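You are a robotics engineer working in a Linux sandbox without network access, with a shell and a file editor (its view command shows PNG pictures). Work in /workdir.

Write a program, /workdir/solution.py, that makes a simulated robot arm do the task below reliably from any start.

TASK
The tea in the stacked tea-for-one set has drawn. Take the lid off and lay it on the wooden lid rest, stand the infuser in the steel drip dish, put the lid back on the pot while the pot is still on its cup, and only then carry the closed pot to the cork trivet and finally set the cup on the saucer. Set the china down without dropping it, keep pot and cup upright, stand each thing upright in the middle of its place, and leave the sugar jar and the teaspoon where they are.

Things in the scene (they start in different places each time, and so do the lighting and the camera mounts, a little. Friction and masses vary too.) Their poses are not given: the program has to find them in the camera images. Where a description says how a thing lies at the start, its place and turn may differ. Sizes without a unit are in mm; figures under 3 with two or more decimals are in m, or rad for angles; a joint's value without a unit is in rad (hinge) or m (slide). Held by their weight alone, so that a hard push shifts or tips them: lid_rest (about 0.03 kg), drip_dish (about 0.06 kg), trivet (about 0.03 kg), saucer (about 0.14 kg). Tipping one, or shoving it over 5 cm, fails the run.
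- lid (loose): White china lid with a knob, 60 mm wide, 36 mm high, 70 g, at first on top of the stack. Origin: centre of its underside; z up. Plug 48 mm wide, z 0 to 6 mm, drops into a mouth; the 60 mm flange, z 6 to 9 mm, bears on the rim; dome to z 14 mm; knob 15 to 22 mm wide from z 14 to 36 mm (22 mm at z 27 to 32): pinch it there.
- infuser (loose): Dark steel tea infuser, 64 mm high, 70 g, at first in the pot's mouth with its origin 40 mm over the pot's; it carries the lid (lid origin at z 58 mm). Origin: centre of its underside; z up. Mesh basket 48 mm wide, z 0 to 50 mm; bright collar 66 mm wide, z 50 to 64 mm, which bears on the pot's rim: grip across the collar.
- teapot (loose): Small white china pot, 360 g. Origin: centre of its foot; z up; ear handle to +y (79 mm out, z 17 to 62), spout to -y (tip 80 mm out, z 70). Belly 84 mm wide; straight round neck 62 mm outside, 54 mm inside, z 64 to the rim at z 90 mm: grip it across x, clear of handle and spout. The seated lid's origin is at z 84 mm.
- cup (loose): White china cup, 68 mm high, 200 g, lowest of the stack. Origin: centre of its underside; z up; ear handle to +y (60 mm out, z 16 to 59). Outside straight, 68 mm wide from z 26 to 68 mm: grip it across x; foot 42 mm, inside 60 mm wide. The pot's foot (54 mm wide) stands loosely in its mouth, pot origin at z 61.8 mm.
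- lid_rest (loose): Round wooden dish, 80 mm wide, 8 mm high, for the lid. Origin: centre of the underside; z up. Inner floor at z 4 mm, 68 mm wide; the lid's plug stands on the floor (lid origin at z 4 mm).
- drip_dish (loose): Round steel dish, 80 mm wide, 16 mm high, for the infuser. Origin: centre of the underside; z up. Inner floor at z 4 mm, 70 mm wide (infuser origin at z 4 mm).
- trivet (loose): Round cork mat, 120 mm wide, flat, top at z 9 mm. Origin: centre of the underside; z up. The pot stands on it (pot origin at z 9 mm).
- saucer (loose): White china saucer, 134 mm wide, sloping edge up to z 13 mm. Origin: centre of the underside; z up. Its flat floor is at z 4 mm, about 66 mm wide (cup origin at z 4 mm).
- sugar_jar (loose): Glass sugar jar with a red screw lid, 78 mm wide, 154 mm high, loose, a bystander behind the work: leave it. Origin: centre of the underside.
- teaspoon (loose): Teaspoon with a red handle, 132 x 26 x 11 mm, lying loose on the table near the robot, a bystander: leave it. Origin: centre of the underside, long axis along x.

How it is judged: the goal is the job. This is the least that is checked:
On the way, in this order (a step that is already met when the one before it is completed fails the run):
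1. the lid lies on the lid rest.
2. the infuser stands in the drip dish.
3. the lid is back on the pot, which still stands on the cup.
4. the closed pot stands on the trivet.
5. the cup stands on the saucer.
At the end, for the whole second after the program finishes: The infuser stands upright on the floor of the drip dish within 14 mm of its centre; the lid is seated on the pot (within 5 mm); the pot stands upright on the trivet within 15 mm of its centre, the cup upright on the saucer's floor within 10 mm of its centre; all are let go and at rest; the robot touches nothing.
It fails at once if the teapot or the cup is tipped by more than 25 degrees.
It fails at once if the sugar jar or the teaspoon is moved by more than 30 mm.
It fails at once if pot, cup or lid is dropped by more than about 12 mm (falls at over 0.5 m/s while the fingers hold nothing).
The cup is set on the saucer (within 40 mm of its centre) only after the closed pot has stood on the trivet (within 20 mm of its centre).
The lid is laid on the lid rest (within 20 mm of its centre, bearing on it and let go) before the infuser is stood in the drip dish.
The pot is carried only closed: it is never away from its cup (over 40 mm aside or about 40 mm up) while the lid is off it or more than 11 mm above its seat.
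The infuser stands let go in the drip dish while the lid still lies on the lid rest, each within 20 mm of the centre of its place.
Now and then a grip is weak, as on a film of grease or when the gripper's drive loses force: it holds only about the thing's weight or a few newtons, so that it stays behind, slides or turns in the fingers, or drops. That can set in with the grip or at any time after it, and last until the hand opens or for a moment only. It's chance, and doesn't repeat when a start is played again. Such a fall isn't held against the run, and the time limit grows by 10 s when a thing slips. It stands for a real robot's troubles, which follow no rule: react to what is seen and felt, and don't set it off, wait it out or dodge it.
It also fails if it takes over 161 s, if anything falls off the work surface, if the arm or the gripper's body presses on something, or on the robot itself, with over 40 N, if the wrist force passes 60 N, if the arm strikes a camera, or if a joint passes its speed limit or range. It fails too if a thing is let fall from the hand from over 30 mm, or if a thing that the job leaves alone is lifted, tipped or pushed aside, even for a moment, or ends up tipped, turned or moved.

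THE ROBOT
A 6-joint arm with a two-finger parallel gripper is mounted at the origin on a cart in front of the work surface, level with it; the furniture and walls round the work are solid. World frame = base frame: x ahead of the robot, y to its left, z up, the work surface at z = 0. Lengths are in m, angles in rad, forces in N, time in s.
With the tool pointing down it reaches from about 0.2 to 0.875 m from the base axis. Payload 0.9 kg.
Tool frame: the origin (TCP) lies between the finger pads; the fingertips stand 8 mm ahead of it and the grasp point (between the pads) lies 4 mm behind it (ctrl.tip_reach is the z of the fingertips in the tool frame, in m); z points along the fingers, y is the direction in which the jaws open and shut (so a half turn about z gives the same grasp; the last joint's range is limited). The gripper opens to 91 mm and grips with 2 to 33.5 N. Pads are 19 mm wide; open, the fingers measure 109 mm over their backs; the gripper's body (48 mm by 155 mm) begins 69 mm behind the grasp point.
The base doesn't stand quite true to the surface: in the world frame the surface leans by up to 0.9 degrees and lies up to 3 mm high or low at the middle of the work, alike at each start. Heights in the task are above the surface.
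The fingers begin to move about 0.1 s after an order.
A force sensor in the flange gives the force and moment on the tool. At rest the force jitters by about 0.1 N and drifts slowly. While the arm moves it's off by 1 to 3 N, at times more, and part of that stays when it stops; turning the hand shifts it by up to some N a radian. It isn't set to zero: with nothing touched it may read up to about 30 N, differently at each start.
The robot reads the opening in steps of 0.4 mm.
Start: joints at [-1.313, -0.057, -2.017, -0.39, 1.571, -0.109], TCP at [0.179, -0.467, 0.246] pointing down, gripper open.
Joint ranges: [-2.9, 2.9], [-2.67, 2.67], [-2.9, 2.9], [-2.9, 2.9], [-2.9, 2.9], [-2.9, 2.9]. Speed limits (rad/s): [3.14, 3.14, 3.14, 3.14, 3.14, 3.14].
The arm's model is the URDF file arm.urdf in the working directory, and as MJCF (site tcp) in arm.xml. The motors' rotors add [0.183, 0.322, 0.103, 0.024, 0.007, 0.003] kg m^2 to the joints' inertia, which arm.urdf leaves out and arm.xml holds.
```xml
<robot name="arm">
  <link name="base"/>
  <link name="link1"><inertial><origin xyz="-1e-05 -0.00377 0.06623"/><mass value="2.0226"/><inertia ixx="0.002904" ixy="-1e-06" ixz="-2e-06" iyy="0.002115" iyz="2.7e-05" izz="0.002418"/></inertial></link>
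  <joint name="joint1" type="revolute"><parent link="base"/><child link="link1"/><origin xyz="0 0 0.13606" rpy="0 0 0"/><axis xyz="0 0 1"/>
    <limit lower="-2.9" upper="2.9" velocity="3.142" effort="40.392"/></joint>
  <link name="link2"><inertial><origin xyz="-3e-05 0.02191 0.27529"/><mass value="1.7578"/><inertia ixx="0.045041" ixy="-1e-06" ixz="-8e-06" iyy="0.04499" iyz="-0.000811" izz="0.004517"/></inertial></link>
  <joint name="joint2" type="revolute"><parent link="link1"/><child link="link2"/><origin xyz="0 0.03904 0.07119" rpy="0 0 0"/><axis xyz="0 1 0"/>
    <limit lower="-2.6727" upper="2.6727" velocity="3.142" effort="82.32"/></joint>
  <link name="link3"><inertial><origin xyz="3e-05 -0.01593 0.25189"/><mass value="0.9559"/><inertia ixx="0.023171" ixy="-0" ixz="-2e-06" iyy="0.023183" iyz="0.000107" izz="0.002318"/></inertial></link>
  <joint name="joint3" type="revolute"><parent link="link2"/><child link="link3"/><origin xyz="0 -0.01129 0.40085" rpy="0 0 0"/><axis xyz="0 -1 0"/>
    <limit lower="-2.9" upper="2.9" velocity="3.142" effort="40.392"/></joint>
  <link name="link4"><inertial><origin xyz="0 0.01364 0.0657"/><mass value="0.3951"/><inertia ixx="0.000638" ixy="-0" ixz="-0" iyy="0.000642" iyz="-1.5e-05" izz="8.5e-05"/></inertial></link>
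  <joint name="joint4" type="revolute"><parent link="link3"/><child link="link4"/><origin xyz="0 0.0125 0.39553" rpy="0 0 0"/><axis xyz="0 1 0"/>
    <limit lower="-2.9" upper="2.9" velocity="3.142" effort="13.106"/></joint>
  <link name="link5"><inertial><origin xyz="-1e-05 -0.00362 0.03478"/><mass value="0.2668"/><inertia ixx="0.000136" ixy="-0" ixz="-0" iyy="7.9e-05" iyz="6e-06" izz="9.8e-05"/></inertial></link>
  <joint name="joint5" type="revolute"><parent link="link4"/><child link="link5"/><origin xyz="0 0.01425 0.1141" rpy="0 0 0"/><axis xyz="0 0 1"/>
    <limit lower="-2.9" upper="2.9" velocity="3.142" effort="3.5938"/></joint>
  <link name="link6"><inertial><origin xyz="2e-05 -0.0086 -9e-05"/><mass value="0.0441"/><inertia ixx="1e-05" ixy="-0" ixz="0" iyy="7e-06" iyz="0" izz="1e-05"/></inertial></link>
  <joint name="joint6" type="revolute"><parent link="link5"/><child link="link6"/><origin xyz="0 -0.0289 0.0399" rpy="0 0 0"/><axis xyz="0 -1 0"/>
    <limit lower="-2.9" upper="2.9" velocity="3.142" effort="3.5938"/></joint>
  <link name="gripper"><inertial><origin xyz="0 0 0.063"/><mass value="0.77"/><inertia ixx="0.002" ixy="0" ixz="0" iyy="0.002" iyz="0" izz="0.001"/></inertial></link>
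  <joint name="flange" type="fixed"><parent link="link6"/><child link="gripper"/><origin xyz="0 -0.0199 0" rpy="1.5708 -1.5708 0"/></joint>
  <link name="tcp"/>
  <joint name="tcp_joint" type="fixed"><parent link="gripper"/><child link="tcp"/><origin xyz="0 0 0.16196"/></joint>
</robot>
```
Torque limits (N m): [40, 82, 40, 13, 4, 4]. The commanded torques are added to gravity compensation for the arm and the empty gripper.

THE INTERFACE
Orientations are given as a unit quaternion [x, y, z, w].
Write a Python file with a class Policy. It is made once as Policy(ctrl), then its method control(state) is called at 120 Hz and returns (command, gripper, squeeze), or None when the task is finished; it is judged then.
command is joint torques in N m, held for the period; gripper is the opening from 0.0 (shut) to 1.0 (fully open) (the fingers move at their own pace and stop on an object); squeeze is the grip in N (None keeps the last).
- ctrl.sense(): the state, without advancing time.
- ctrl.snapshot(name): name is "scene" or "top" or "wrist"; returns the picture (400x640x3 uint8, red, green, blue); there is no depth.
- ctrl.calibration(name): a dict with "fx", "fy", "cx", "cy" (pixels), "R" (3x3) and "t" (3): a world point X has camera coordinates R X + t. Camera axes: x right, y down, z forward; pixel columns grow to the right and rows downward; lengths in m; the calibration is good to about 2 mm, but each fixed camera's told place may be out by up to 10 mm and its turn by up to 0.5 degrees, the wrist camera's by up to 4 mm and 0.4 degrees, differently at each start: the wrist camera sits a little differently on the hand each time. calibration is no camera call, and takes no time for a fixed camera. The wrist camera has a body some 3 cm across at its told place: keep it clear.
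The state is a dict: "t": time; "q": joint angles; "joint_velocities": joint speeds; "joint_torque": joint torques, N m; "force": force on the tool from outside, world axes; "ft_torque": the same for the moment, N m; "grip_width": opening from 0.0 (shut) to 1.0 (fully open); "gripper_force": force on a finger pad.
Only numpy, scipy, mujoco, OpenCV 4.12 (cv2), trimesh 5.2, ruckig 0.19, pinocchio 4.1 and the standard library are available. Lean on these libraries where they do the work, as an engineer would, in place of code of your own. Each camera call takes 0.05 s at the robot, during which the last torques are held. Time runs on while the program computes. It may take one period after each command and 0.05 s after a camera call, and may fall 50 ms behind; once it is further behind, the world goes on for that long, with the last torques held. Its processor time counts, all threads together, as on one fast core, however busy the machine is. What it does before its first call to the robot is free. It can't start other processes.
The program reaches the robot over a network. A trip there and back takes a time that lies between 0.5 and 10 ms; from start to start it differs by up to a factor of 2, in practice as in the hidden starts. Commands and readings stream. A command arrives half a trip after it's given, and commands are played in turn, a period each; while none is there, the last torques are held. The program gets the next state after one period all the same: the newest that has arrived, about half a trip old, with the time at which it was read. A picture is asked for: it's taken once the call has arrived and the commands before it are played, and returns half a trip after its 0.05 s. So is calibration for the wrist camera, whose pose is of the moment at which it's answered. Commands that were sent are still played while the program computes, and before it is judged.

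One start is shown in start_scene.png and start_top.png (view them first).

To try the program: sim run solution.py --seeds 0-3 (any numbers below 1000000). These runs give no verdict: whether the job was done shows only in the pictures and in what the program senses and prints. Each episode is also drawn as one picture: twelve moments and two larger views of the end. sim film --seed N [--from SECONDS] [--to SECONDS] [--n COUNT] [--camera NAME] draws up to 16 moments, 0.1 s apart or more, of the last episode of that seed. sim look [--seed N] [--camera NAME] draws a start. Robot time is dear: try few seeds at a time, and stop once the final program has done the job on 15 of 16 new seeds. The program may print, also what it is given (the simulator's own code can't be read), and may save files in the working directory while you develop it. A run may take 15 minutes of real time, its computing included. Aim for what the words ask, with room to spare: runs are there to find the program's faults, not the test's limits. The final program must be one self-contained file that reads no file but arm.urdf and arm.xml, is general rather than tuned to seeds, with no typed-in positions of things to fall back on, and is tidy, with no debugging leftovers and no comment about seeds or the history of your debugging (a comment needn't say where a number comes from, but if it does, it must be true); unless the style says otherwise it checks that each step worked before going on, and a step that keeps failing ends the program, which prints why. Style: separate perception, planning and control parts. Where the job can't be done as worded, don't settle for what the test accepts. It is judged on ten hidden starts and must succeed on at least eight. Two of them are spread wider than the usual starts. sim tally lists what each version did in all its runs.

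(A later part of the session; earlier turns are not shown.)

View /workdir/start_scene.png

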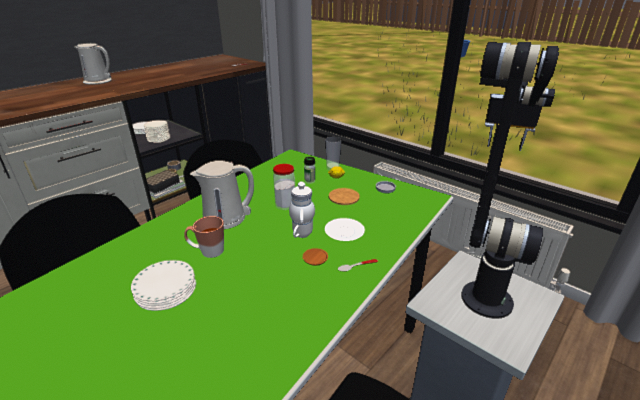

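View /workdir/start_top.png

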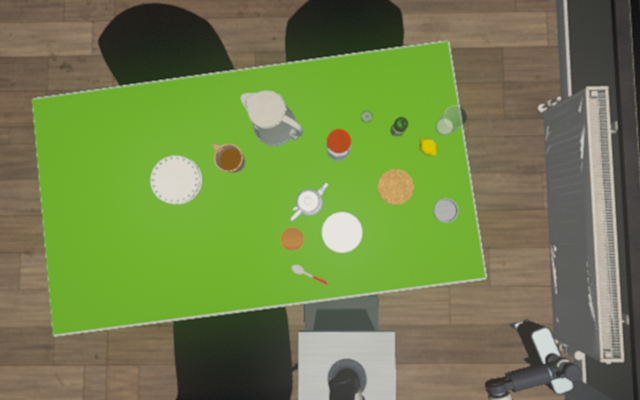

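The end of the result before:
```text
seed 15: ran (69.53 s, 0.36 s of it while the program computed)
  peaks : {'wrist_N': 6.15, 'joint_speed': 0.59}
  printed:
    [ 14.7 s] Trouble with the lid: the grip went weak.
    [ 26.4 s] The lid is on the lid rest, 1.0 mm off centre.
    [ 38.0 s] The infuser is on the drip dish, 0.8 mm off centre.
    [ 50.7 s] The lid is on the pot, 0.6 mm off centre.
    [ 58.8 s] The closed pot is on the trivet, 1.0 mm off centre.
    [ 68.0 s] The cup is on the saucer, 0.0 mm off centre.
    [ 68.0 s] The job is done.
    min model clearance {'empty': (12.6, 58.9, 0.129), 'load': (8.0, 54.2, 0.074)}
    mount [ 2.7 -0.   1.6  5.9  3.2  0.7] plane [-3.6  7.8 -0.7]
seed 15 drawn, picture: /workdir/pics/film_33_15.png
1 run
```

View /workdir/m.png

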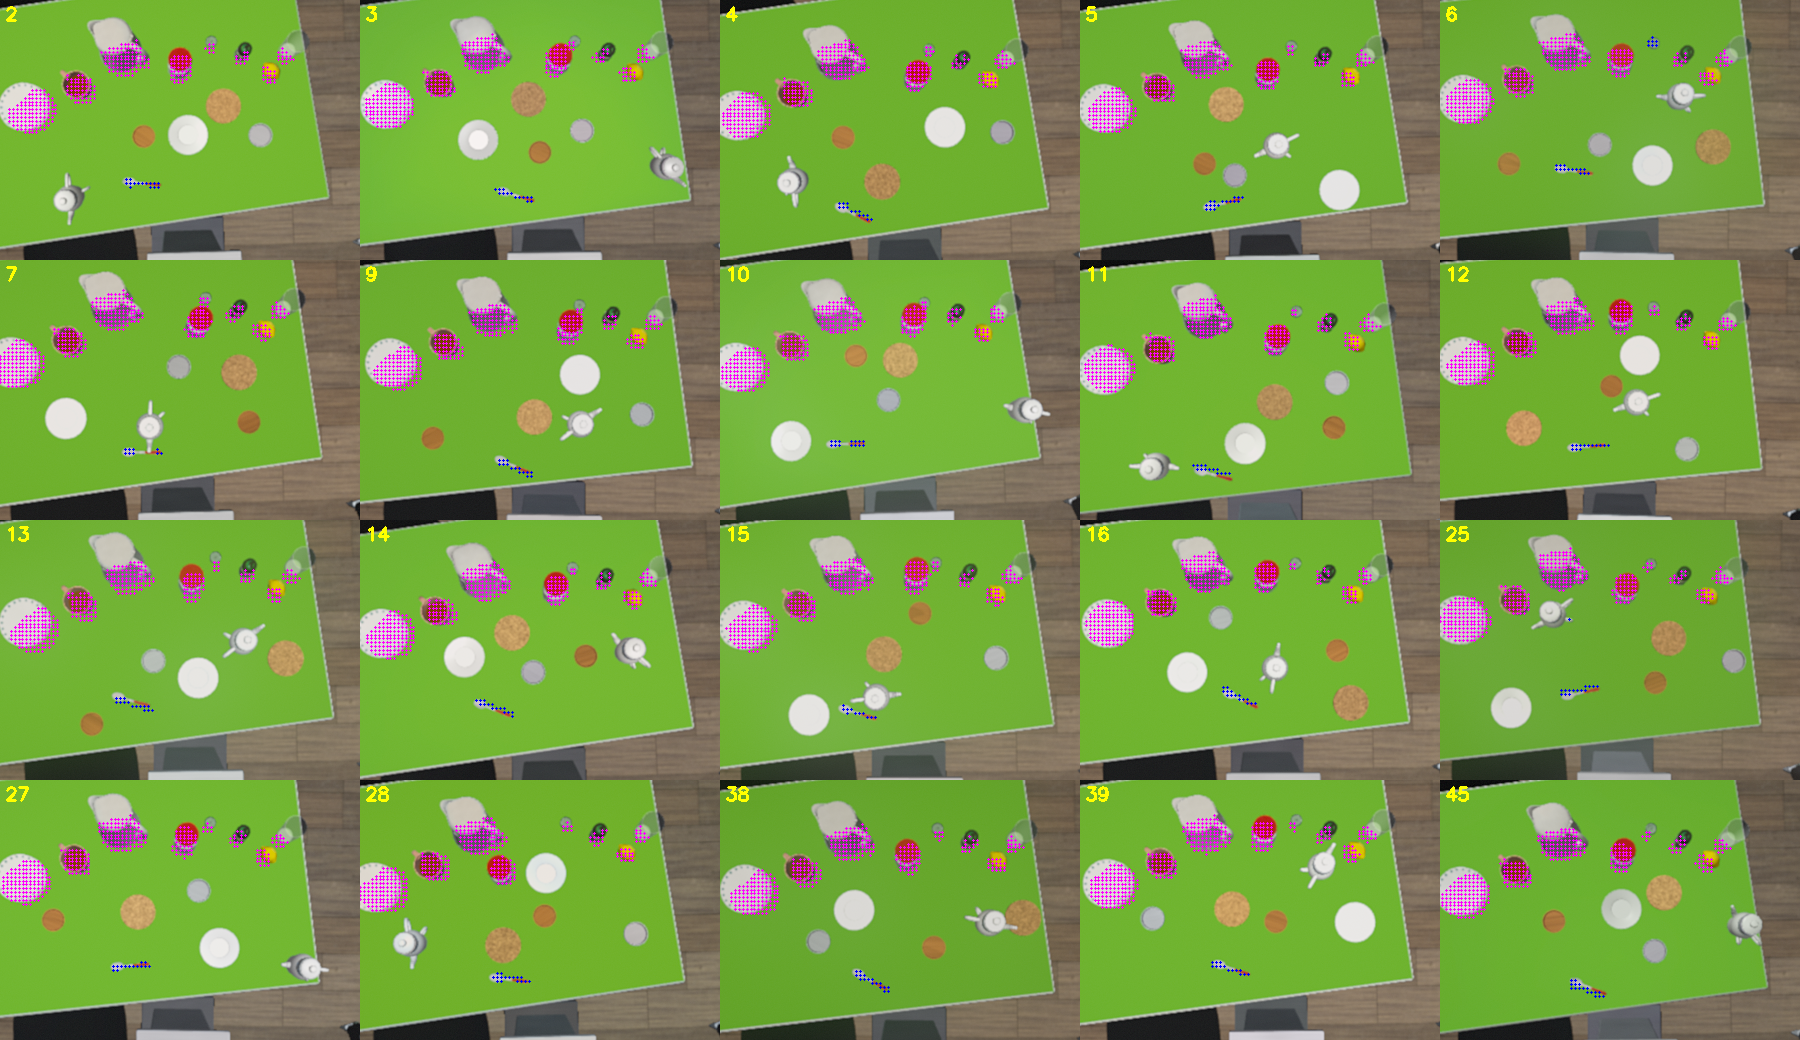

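```bash
cd /workdir; md5sum solution.py; sim run solution.py --seeds 1000-1007 | sed 's/(forces smoothed.*limit)//' | tee data/final1.txt
```

```text
558cf73d02a52acf4cb48027ec49be7e  solution.py
seed 1000: ran (68.66 s, 0.28 s of it while the program computed)
  peaks : {'wrist_N': 5.06, 'joint_speed': 0.56}
  printed:
    [ 21.1 s] The lid is on the lid rest, 0.2 mm off centre.
    [ 24.7 s] Trouble with the infuser: the grip went weak.
    [ 36.8 s] The infuser is on the drip dish, 0.3 mm off centre.
    [ 49.2 s] The lid is on the pot, 0.2 mm off centre.
    [ 58.6 s] The closed pot is on the trivet, 0.6 mm off centre.
    [ 67.2 s] The cup is on the saucer, 0.3 mm off centre.
    [ 67.2 s] The job is done.
seed 1001: ran (64.93 s, 0.28 s of it while the program computed)
  peaks : {'wrist_N': 5.32, 'joint_speed': 0.58}
  printed:
    [ 21.4 s] The lid is on the lid rest, 0.5 mm off centre.
    [ 31.0 s] The infuser is on the drip dish, 0.6 mm off centre.
    [ 42.2 s] The lid is on the pot, 0.8 mm off centre.
    [ 51.2 s] The closed pot is on the trivet, 1.2 mm off centre.
    [ 63.5 s] The cup is on the saucer, 0.5 mm off centre.
    [ 63.5 s] The job is done.
seed 1002: ran (67.07 s, 0.33 s of it while the program computed)
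  peaks : {'wrist_N': 6.09, 'joint_speed': 0.58}
  printed:
    [ 21.1 s] The lid is on the lid rest, 0.3 mm off centre.
    [ 32.8 s] The infuser is on the drip dish, 0.4 mm off centre.
    [ 44.7 s] The lid is on the pot, 0.5 mm off centre.
    [ 54.0 s] The closed pot is on the trivet, 0.4 mm off centre.
    [ 65.6 s] The cup is on the saucer, 0.3 mm off centre.
    [ 65.6 s] The job is done.
seed 1003: ran (63.36 s, 0.27 s of it while the program computed)
  peaks : {'wrist_N': 5.64, 'joint_speed': 0.58}
  printed:
    [ 21.3 s] The lid is on the lid rest, 0.5 mm off centre.
    [ 31.8 s] The infuser is on the drip dish, 0.6 mm off centre.
    [ 44.3 s] The lid is on the pot, 0.5 mm off centre.
    [ 52.8 s] The closed pot is on the trivet, 1.1 mm off centre.
    [ 61.9 s] The cup is on the saucer, 0.5 mm off centre.
    [ 61.9 s] The job is done.
seed 1004: ran (73.32 s, 0.41 s of it while the program computed)
  peaks : {'wrist_N': 5.74, 'joint_speed': 0.58}
  printed:
    [ 24.1 s] The lid is on the lid rest, 0.6 mm off centre.
    [ 36.8 s] The infuser is on the drip dish, 0.2 mm off centre.
    [ 53.0 s] The lid is on the pot, 0.3 mm off centre.
    [ 62.2 s] The closed pot is on the trivet, 1.2 mm off centre.
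    [ 71.9 s] The cup is on the saucer, 0.1 mm off centre.
    [ 71.9 s] The job is done.
seed 1005: ran (69.07 s, 0.35 s of it while the program computed)
  peaks : {'wrist_N': 5.17, 'joint_speed': 0.57}
  printed:
    [ 21.5 s] The lid is on the lid rest, 0.5 mm off centre.
    [ 31.7 s] The infuser is on the drip dish, 0.6 mm off centre.
    [ 44.5 s] The lid is on the pot, 0.5 mm off centre.
    [ 54.7 s] The closed pot is on the trivet, 1.1 mm off centre.
    [ 67.5 s] The cup is on the saucer, 0.6 mm off centre.
    [ 67.5 s] The job is done.
seed 1006: ran (65.14 s, 0.24 s of it while the program computed)
  peaks : {'wrist_N': 6.37, 'joint_speed': 0.57}
  printed:
    [ 20.2 s] The lid is on the lid rest, 0.5 mm off centre.
    [ 30.0 s] The infuser is on the drip dish, 0.6 mm off centre.
    [ 41.1 s] The lid is on the pot, 0.3 mm off centre.
    [ 44.4 s] Trouble with the closed pot: the grip went weak.
    [ 54.3 s] The closed pot is on the trivet, 1.3 mm off centre.
    [ 63.7 s] The cup is on the saucer, 1.1 mm off centre.
    [ 63.7 s] The job is done.
seed 1007: ran (73.79 s, 0.51 s of it while the program computed)
  peaks : {'wrist_N': 5.35, 'joint_speed': 0.58}
  printed:
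    [ 23.0 s] The lid is on the lid rest, 0.4 mm off centre.
    [ 36.2 s] The infuser is on the drip dish, 1.4 mm off centre.
    [ 45.0 s] Trouble with the lid: the grip went weak.
    [ 52.7 s] The lid is on the pot, 0.4 mm off centre.
    [ 61.8 s] The closed pot is on the trivet, 1.0 mm off centre.
    [ 72.2 s] The cup is on the saucer, 0.5 mm off centre.
    [ 72.2 s] The job is done.
seed 1000 drawn, picture: /workdir/pics/film_41_1000.png
seed 1001 drawn, picture: /workdir/pics/film_41_1001.png
seed 1002 drawn, picture: /workdir/pics/film_41_1002.png
seed 1003 drawn, picture: /workdir/pics/film_41_1003.png
seed 1004 drawn, picture: /workdir/pics/film_41_1004.png
seed 1005 drawn, picture: /workdir/pics/film_41_1005.png
seed 1006 drawn, picture: /workdir/pics/film_41_1006.png
seed 1007 drawn, picture: /workdir/pics/film_41_1007.png
8 run
```

```bash
cd /workdir; sim run solution.py --seeds 1008-1015 | sed 's/(forces smoothed.*limit)//' | tee data/final2.txt
python - <<'E'
import cv2,glob,numpy as np
for n,rng in (('a',range(1000,1008)),('b',range(1008,1016))):
    o=[]
    for s in rng:
        im=cv2.imread(glob.glob(f'pics/film_*_{s}.png')[0]); x=np.hstack([np.vstack([im[:225,:300],im[450:675,900:]]),im[675:1125,130:470],im[675:1125,760:1090]]); cv2.putText(x,str(s),(310,30),0,.9,(0,255,255),2); o.append(x)
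    cv2.imwrite(n+'.png',np.vstack([np.hstack(o[i:i+2]) for i in range(0,8,2)]))
E
```

View /workdir/a.png

View /workdir/b.png

```text
seed 1008: ran (65.57 s, 0.32 s of it while the program computed)
  peaks : {'wrist_N': 4.84, 'joint_speed': 0.57}
  printed:
    [ 21.6 s] The lid is on the lid rest, 0.6 mm off centre.
    [ 32.1 s] The infuser is on the drip dish, 0.7 mm off centre.
    [ 44.0 s] The lid is on the pot, 1.3 mm off centre.
    [ 53.2 s] The closed pot is on the trivet, 1.5 mm off centre.
    [ 64.1 s] The cup is on the saucer, 1.2 mm off centre.
    [ 64.1 s] The job is done.
seed 1009: ran (64.48 s, 0.49 s of it while the program computed)
  peaks : {'wrist_N': 6.07, 'joint_speed': 0.58}
  printed:
    [ 22.2 s] The lid is on the lid rest, 0.2 mm off centre.
    [ 32.5 s] The infuser is on the drip dish, 0.8 mm off centre.
    [ 44.5 s] The lid is on the pot, 0.1 mm off centre.
    [ 52.6 s] The closed pot is on the trivet, 0.9 mm off centre.
    [ 63.1 s] The cup is on the saucer, 0.6 mm off centre.
    [ 63.1 s] The job is done.
seed 1010: ran (64.03 s, 0.27 s of it while the program computed)
  peaks : {'wrist_N': 5.56, 'joint_speed': 0.56}
  printed:
    [ 21.9 s] The lid is on the lid rest, 0.4 mm off centre.
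    [ 32.9 s] The infuser is on the drip dish, 1.0 mm off centre.
    [ 45.7 s] The lid is on the pot, 0.6 mm off centre.
    [ 54.3 s] The closed pot is on the trivet, 1.0 mm off centre.
    [ 62.6 s] The cup is on the saucer, 0.7 mm off centre.
    [ 62.6 s] The job is done.
seed 1011: ran (62.47 s, 0.23 s of it while the program computed)
  peaks : {'wrist_N': 5.47, 'joint_speed': 0.58}
  printed:
    [ 20.6 s] The lid is on the lid rest, 0.4 mm off centre.
    [ 31.8 s] The infuser is on the drip dish, 0.7 mm off centre.
    [ 44.1 s] The lid is on the pot, 0.4 mm off centre.
    [ 52.2 s] The closed pot is on the trivet, 0.5 mm off centre.
    [ 61.0 s] The cup is on the saucer, 0.4 mm off centre.
    [ 61.0 s] The job is done.
seed 1012: ran (65.2 s, 0.28 s of it while the program computed)
  peaks : {'wrist_N': 5.12, 'joint_speed': 0.59}
  printed:
    [ 22.1 s] The lid is on the lid rest, 0.7 mm off centre.
    [ 33.1 s] The infuser is on the drip dish, 0.7 mm off centre.
    [ 46.3 s] The lid is on the pot, 0.7 mm off centre.
    [ 55.5 s] The closed pot is on the trivet, 0.8 mm off centre.
    [ 63.8 s] The cup is on the saucer, 0.7 mm off centre.
    [ 63.8 s] The job is done.
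seed 1013: ran (62.84 s, 0.22 s of it while the program computed)
  peaks : {'wrist_N': 5.84, 'joint_speed': 0.57}
  printed:
    [ 20.3 s] The lid is on the lid rest, 0.2 mm off centre.
    [ 30.4 s] The infuser is on the drip dish, 1.5 mm off centre.
    [ 41.7 s] The lid is on the pot, 0.7 mm off centre.
    [ 51.5 s] The closed pot is on the trivet, 1.1 mm off centre.
    [ 61.4 s] The cup is on the saucer, 0.2 mm off centre.
    [ 61.4 s] The job is done.
seed 1014: ran (77.11 s, 0.26 s of it while the program computed)
  peaks : {'wrist_N': 5.59, 'joint_speed': 0.57}
  printed:
    [ 22.1 s] The lid is on the lid rest, 0.5 mm off centre.
    [ 35.0 s] The infuser is on the drip dish, 0.6 mm off centre.
    [ 42.2 s] Trouble with the lid: the grip went weak.
    [ 54.4 s] The lid is on the pot, 0.2 mm off centre.
    [ 65.4 s] The closed pot is on the trivet, 0.6 mm off centre.
    [ 75.7 s] The cup is on the saucer, 0.4 mm off centre.
    [ 75.7 s] The job is done.
seed 1015: ran (63.43 s, 0.32 s of it while the program computed)
  peaks : {'wrist_N': 4.66, 'joint_speed': 0.56}
  printed:
    [ 21.4 s] The lid is on the lid rest, 0.5 mm off centre.
    [ 32.4 s] The infuser is on the drip dish, 0.8 mm off centre.
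    [ 44.2 s] The lid is on the pot, 0.1 mm off centre.
    [ 52.5 s] The closed pot is on the trivet, 1.3 mm off centre.
    [ 62.0 s] The cup is on the saucer, 0.9 mm off centre.
    [ 62.0 s] The job is done.
seed 1008 drawn, picture: /workdir/pics/film_49_1008.png
seed 1009 drawn, picture: /workdir/pics/film_49_1009.png
seed 1010 drawn, picture: /workdir/pics/film_49_1010.png
seed 1011 drawn, picture: /workdir/pics/film_49_1011.png
seed 1012 drawn, picture: /workdir/pics/film_49_1012.png
seed 1013 drawn, picture: /workdir/pics/film_49_1013.png
seed 1014 drawn, picture: /workdir/pics/film_49_1014.png
seed 1015 drawn, picture: /workdir/pics/film_49_1015.png
8 run
```

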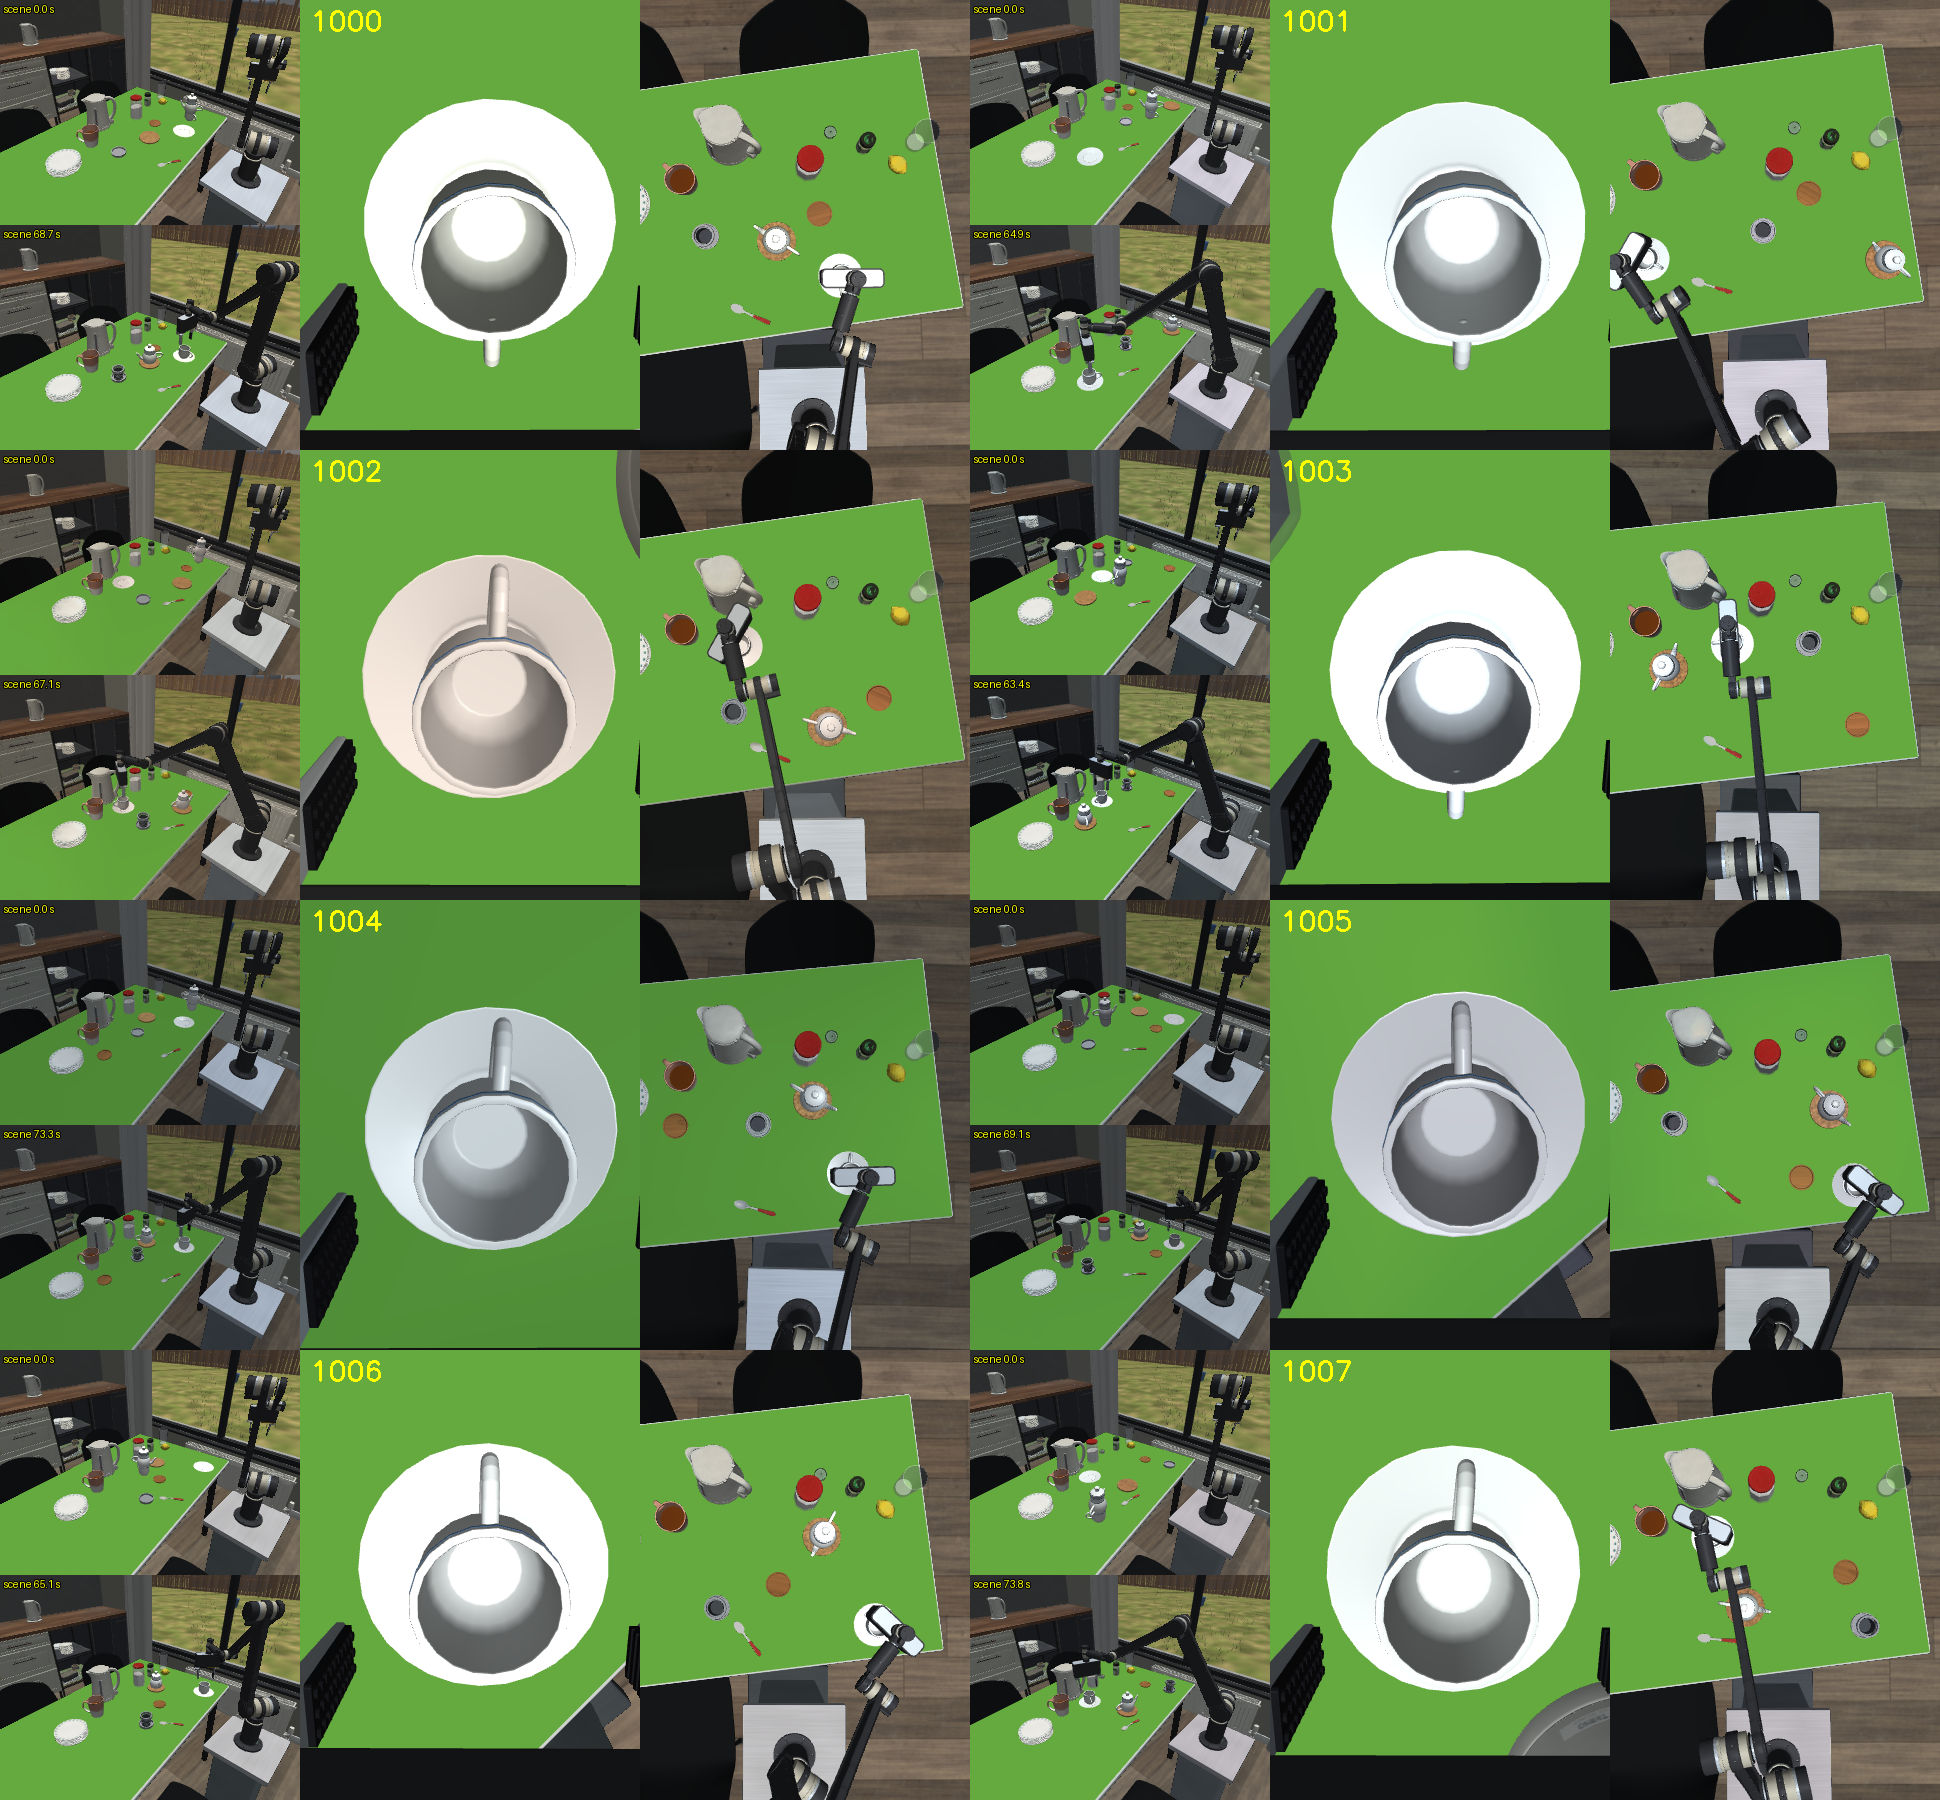

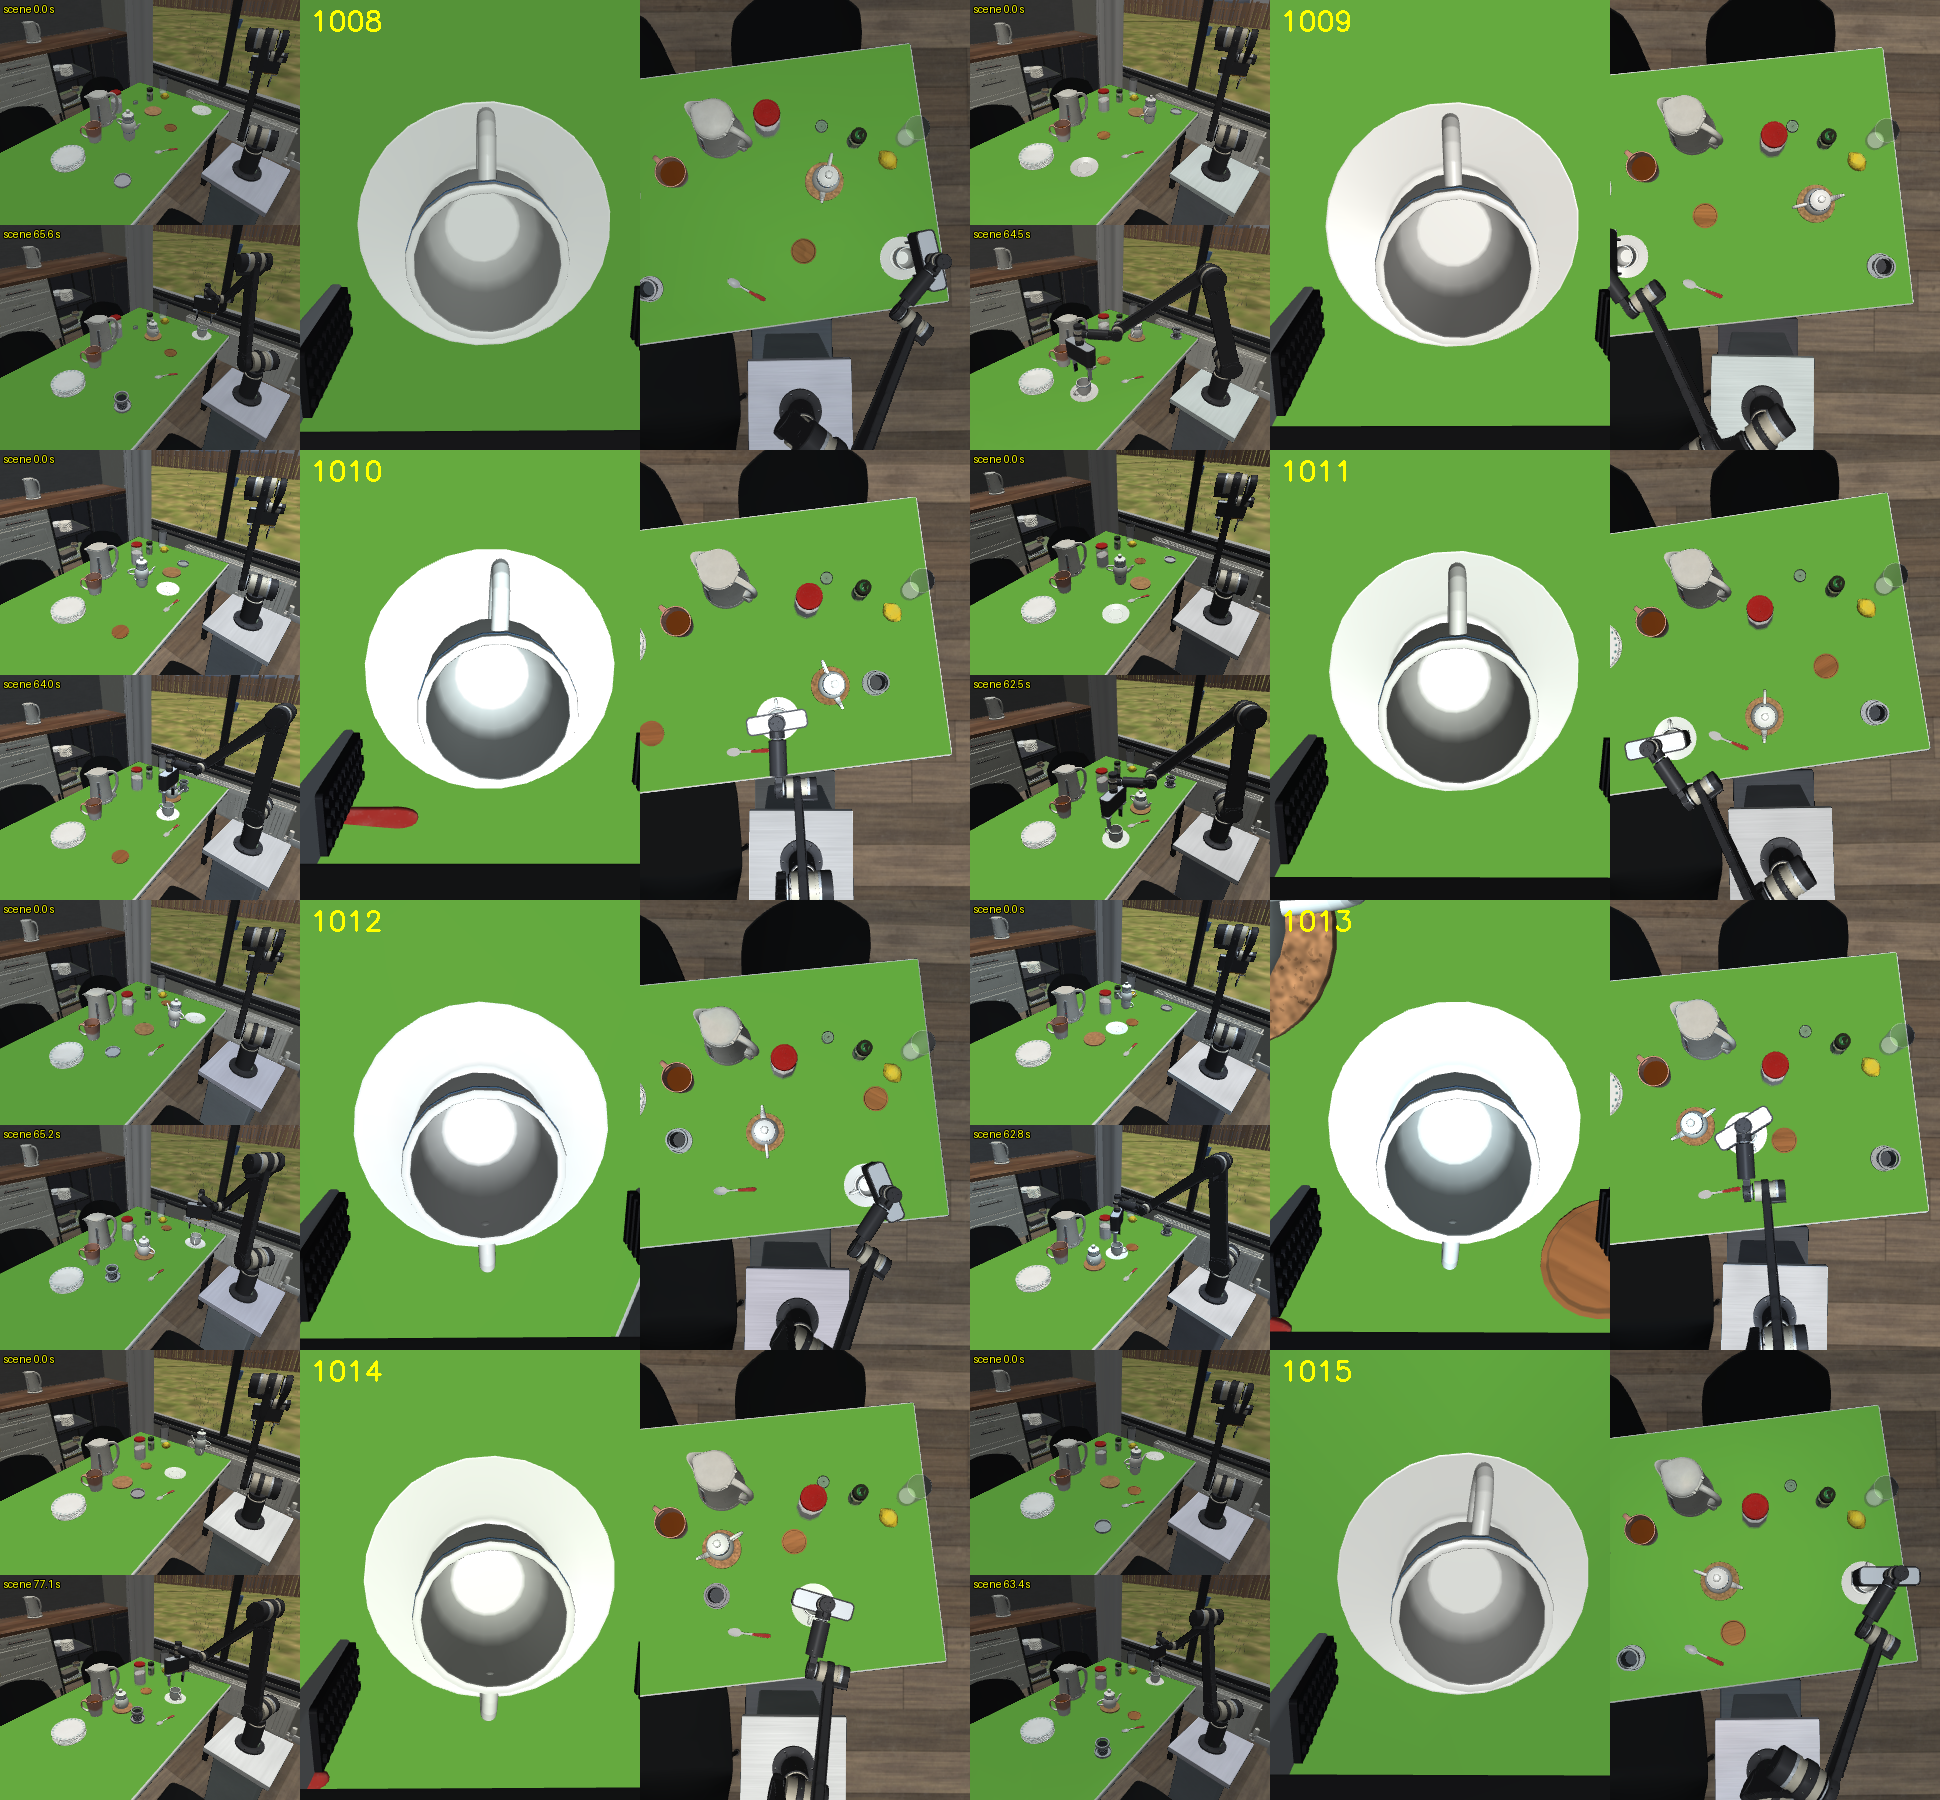

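```bash
cd /workdir; F=""; for x in "1000 24.4 26.4" "1006 44.1 46.1" "1007 44.7 46.7" "1014 41.9 43.9"; do set -- $x; F="$F $(sim film --seed $1 --from $2 --to $3 --n 4 --camera wrist | awk '{print $2}')"; done
python - $F <<'E'
import cv2,sys,glob,numpy as np
ims=[cv2.imread(f) for f in sys.argv[1:]]; cv2.imwrite('m.png',np.vstack([np.hstack(ims[:2]),np.hstack(ims[2:])]) if ims[0].shape[0]>400 else np.vstack(ims))
for s in range(1000,1016):
    im=cv2.imread(glob.glob(f'pics/film_*_{s}.png')[0]).astype(int); a,b=im[:225,:300],im[450:675,900:]
    m=(a[...,2]>2.4*a[...,1])&(a[...,2]>100); m[:80]=0
    print(s,'red pixels (jar lid, spoon handle):',m.sum(),'changed:',(abs(a-b).max(2)[m]>12).sum())
E
sim tally | tail -25; md5sum solution.py; grep -n -i "seed\|debug\|pickle\|open(" solution.py
```

View /workdir/m.png

```text
1000 red pixels (jar lid, spoon handle): 54 changed: 0
1001 red pixels (jar lid, spoon handle): 45 changed: 0
1002 red pixels (jar lid, spoon handle): 44 changed: 0
1003 red pixels (jar lid, spoon handle): 49 changed: 43
1004 red pixels (jar lid, spoon handle): 40 changed: 0
1005 red pixels (jar lid, spoon handle): 45 changed: 0
1006 red pixels (jar lid, spoon handle): 44 changed: 0
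1007 red pixels (jar lid, spoon handle): 44 changed: 38
1008 red pixels (jar lid, spoon handle): 34 changed: 0
1009 red pixels (jar lid, spoon handle): 45 changed: 0
1010 red pixels (jar lid, spoon handle): 41 changed: 0
1011 red pixels (jar lid, spoon handle): 53 changed: 0
1012 red pixels (jar lid, spoon handle): 56 changed: 0
1013 red pixels (jar lid, spoon handle): 54 changed: 2
1014 red pixels (jar lid, spoon handle): 44 changed: 0
1015 red pixels (jar lid, spoon handle): 48 changed: 0
versions 1-2: 2 runs
version 3, dev/probe2.py: 1 runs, on seeds 1; peak wrist force 6 N, highest fall 2 mm, largest shift of a thing to be left alone 0 mm
version 4, dev/logged.py: 4 runs, on seeds 2-5; peak wrist force 1 N, highest fall 0 mm, largest shift of a thing to be left alone 0 mm
version 5, dev/logged.py: 7 runs, on seeds 2-8; peak wrist force 12 N, highest fall 1 mm, largest shift of a thing to be left alone 0 mm
version 6, dev/logged.py: 1 runs, on seeds 6; peak wrist force 5 N, highest fall 0 mm, largest shift of a thing to be left alone 0 mm
version 7, dev/logged.py: 2 runs, on seeds 9-10; peak wrist force 5 N, highest fall 146 mm, largest shift of a thing to be left alone 0 mm
version 8, dev/logged.py: 2 runs, on seeds 11-12; peak wrist force 12 N, highest fall 26 mm, largest shift of a thing to be left alone 0 mm
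version 9, dev/logged.py: 6 runs, on seeds 25,27-28,38-39,45; peak wrist force 6 N, highest fall 1 mm, largest shift of a thing to be left alone 0 mm
version 10, dev/logged.py: 2 runs, on seeds 13-14; peak wrist force 7 N, highest fall 135 mm, largest shift of a thing to be left alone 0 mm
version 11, dev/logged.py: 2 runs, on seeds 15-16; peak wrist force 6 N, highest fall 6 mm, largest shift of a thing to be left alone 0 mm
version 12, dev/logged.py: 3 runs, on seeds 13-15; peak wrist force 6 N, highest fall 4 mm, largest shift of a thing to be left alone 0 mm
version 13, dev/logged.py: 1 runs, on seeds 15; peak wrist force 6 N, highest fall 1 mm, largest shift of a thing to be left alone 0 mm
version 14, solution.py as it stands: 16 runs, on seeds 1000-1015; peak wrist force 6 N, highest fall 1 mm, largest shift of a thing to be left alone 0 mm
558cf73d02a52acf4cb48027ec49be7e  solution.py
```

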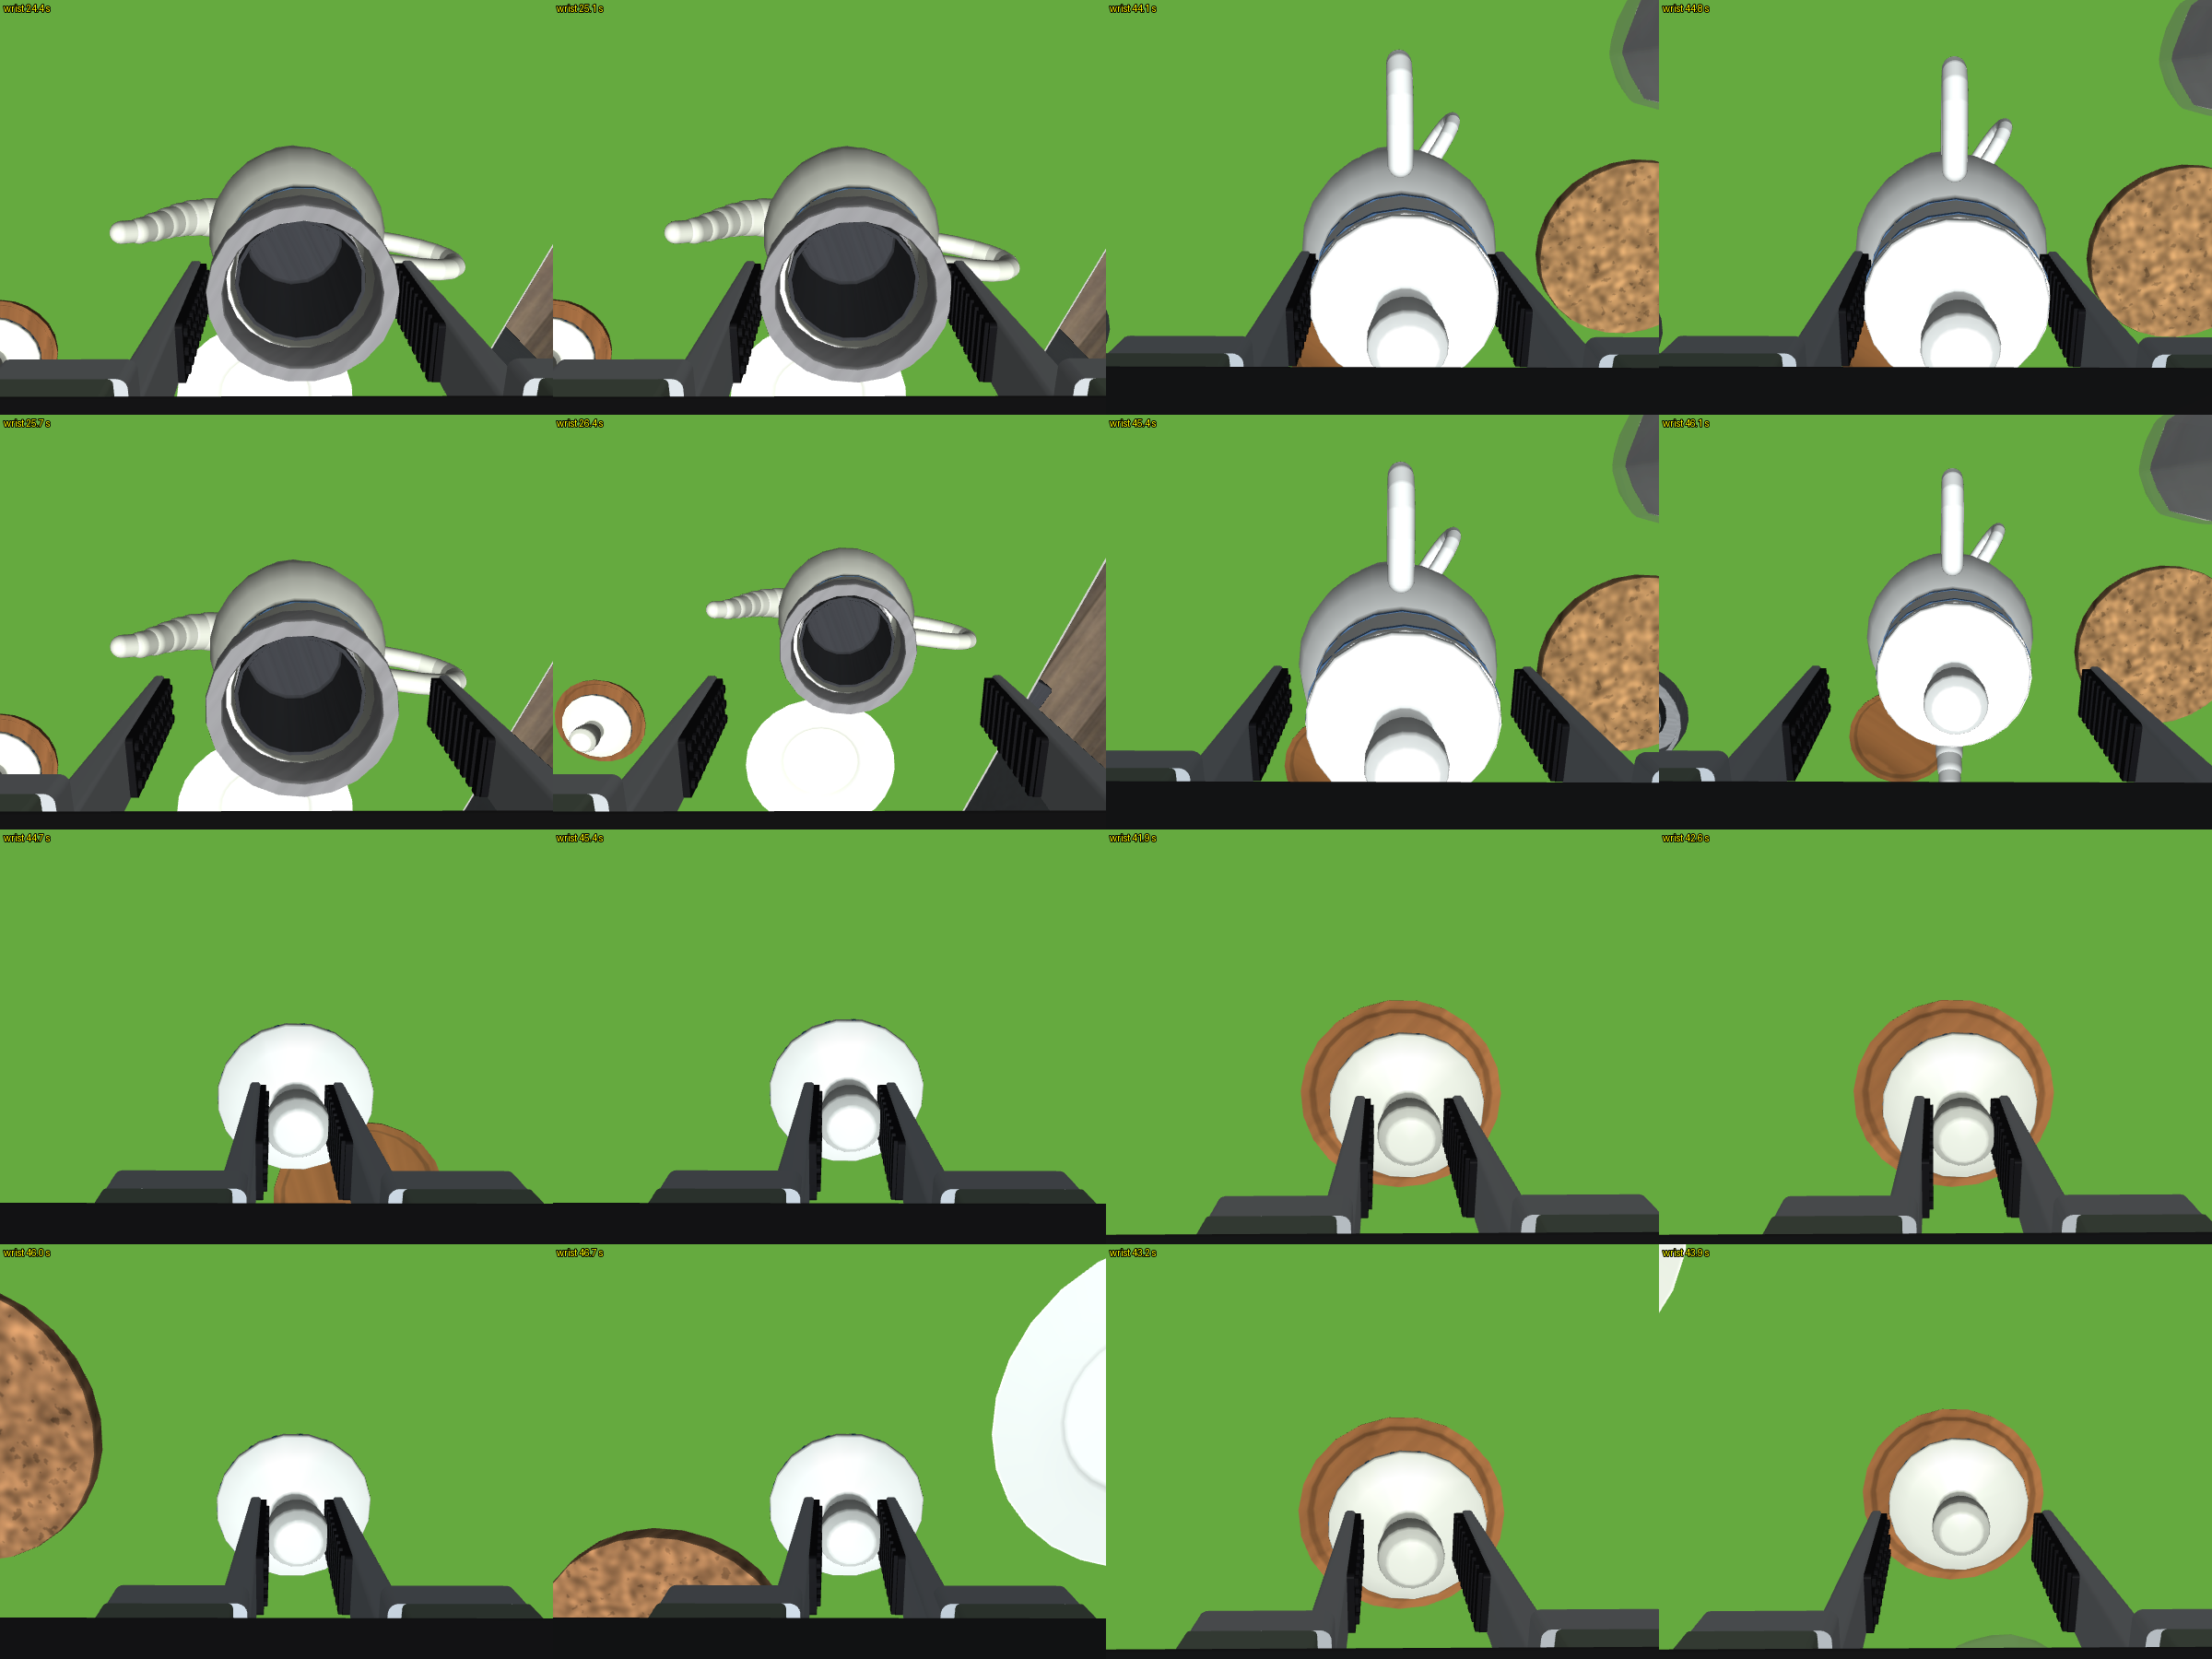

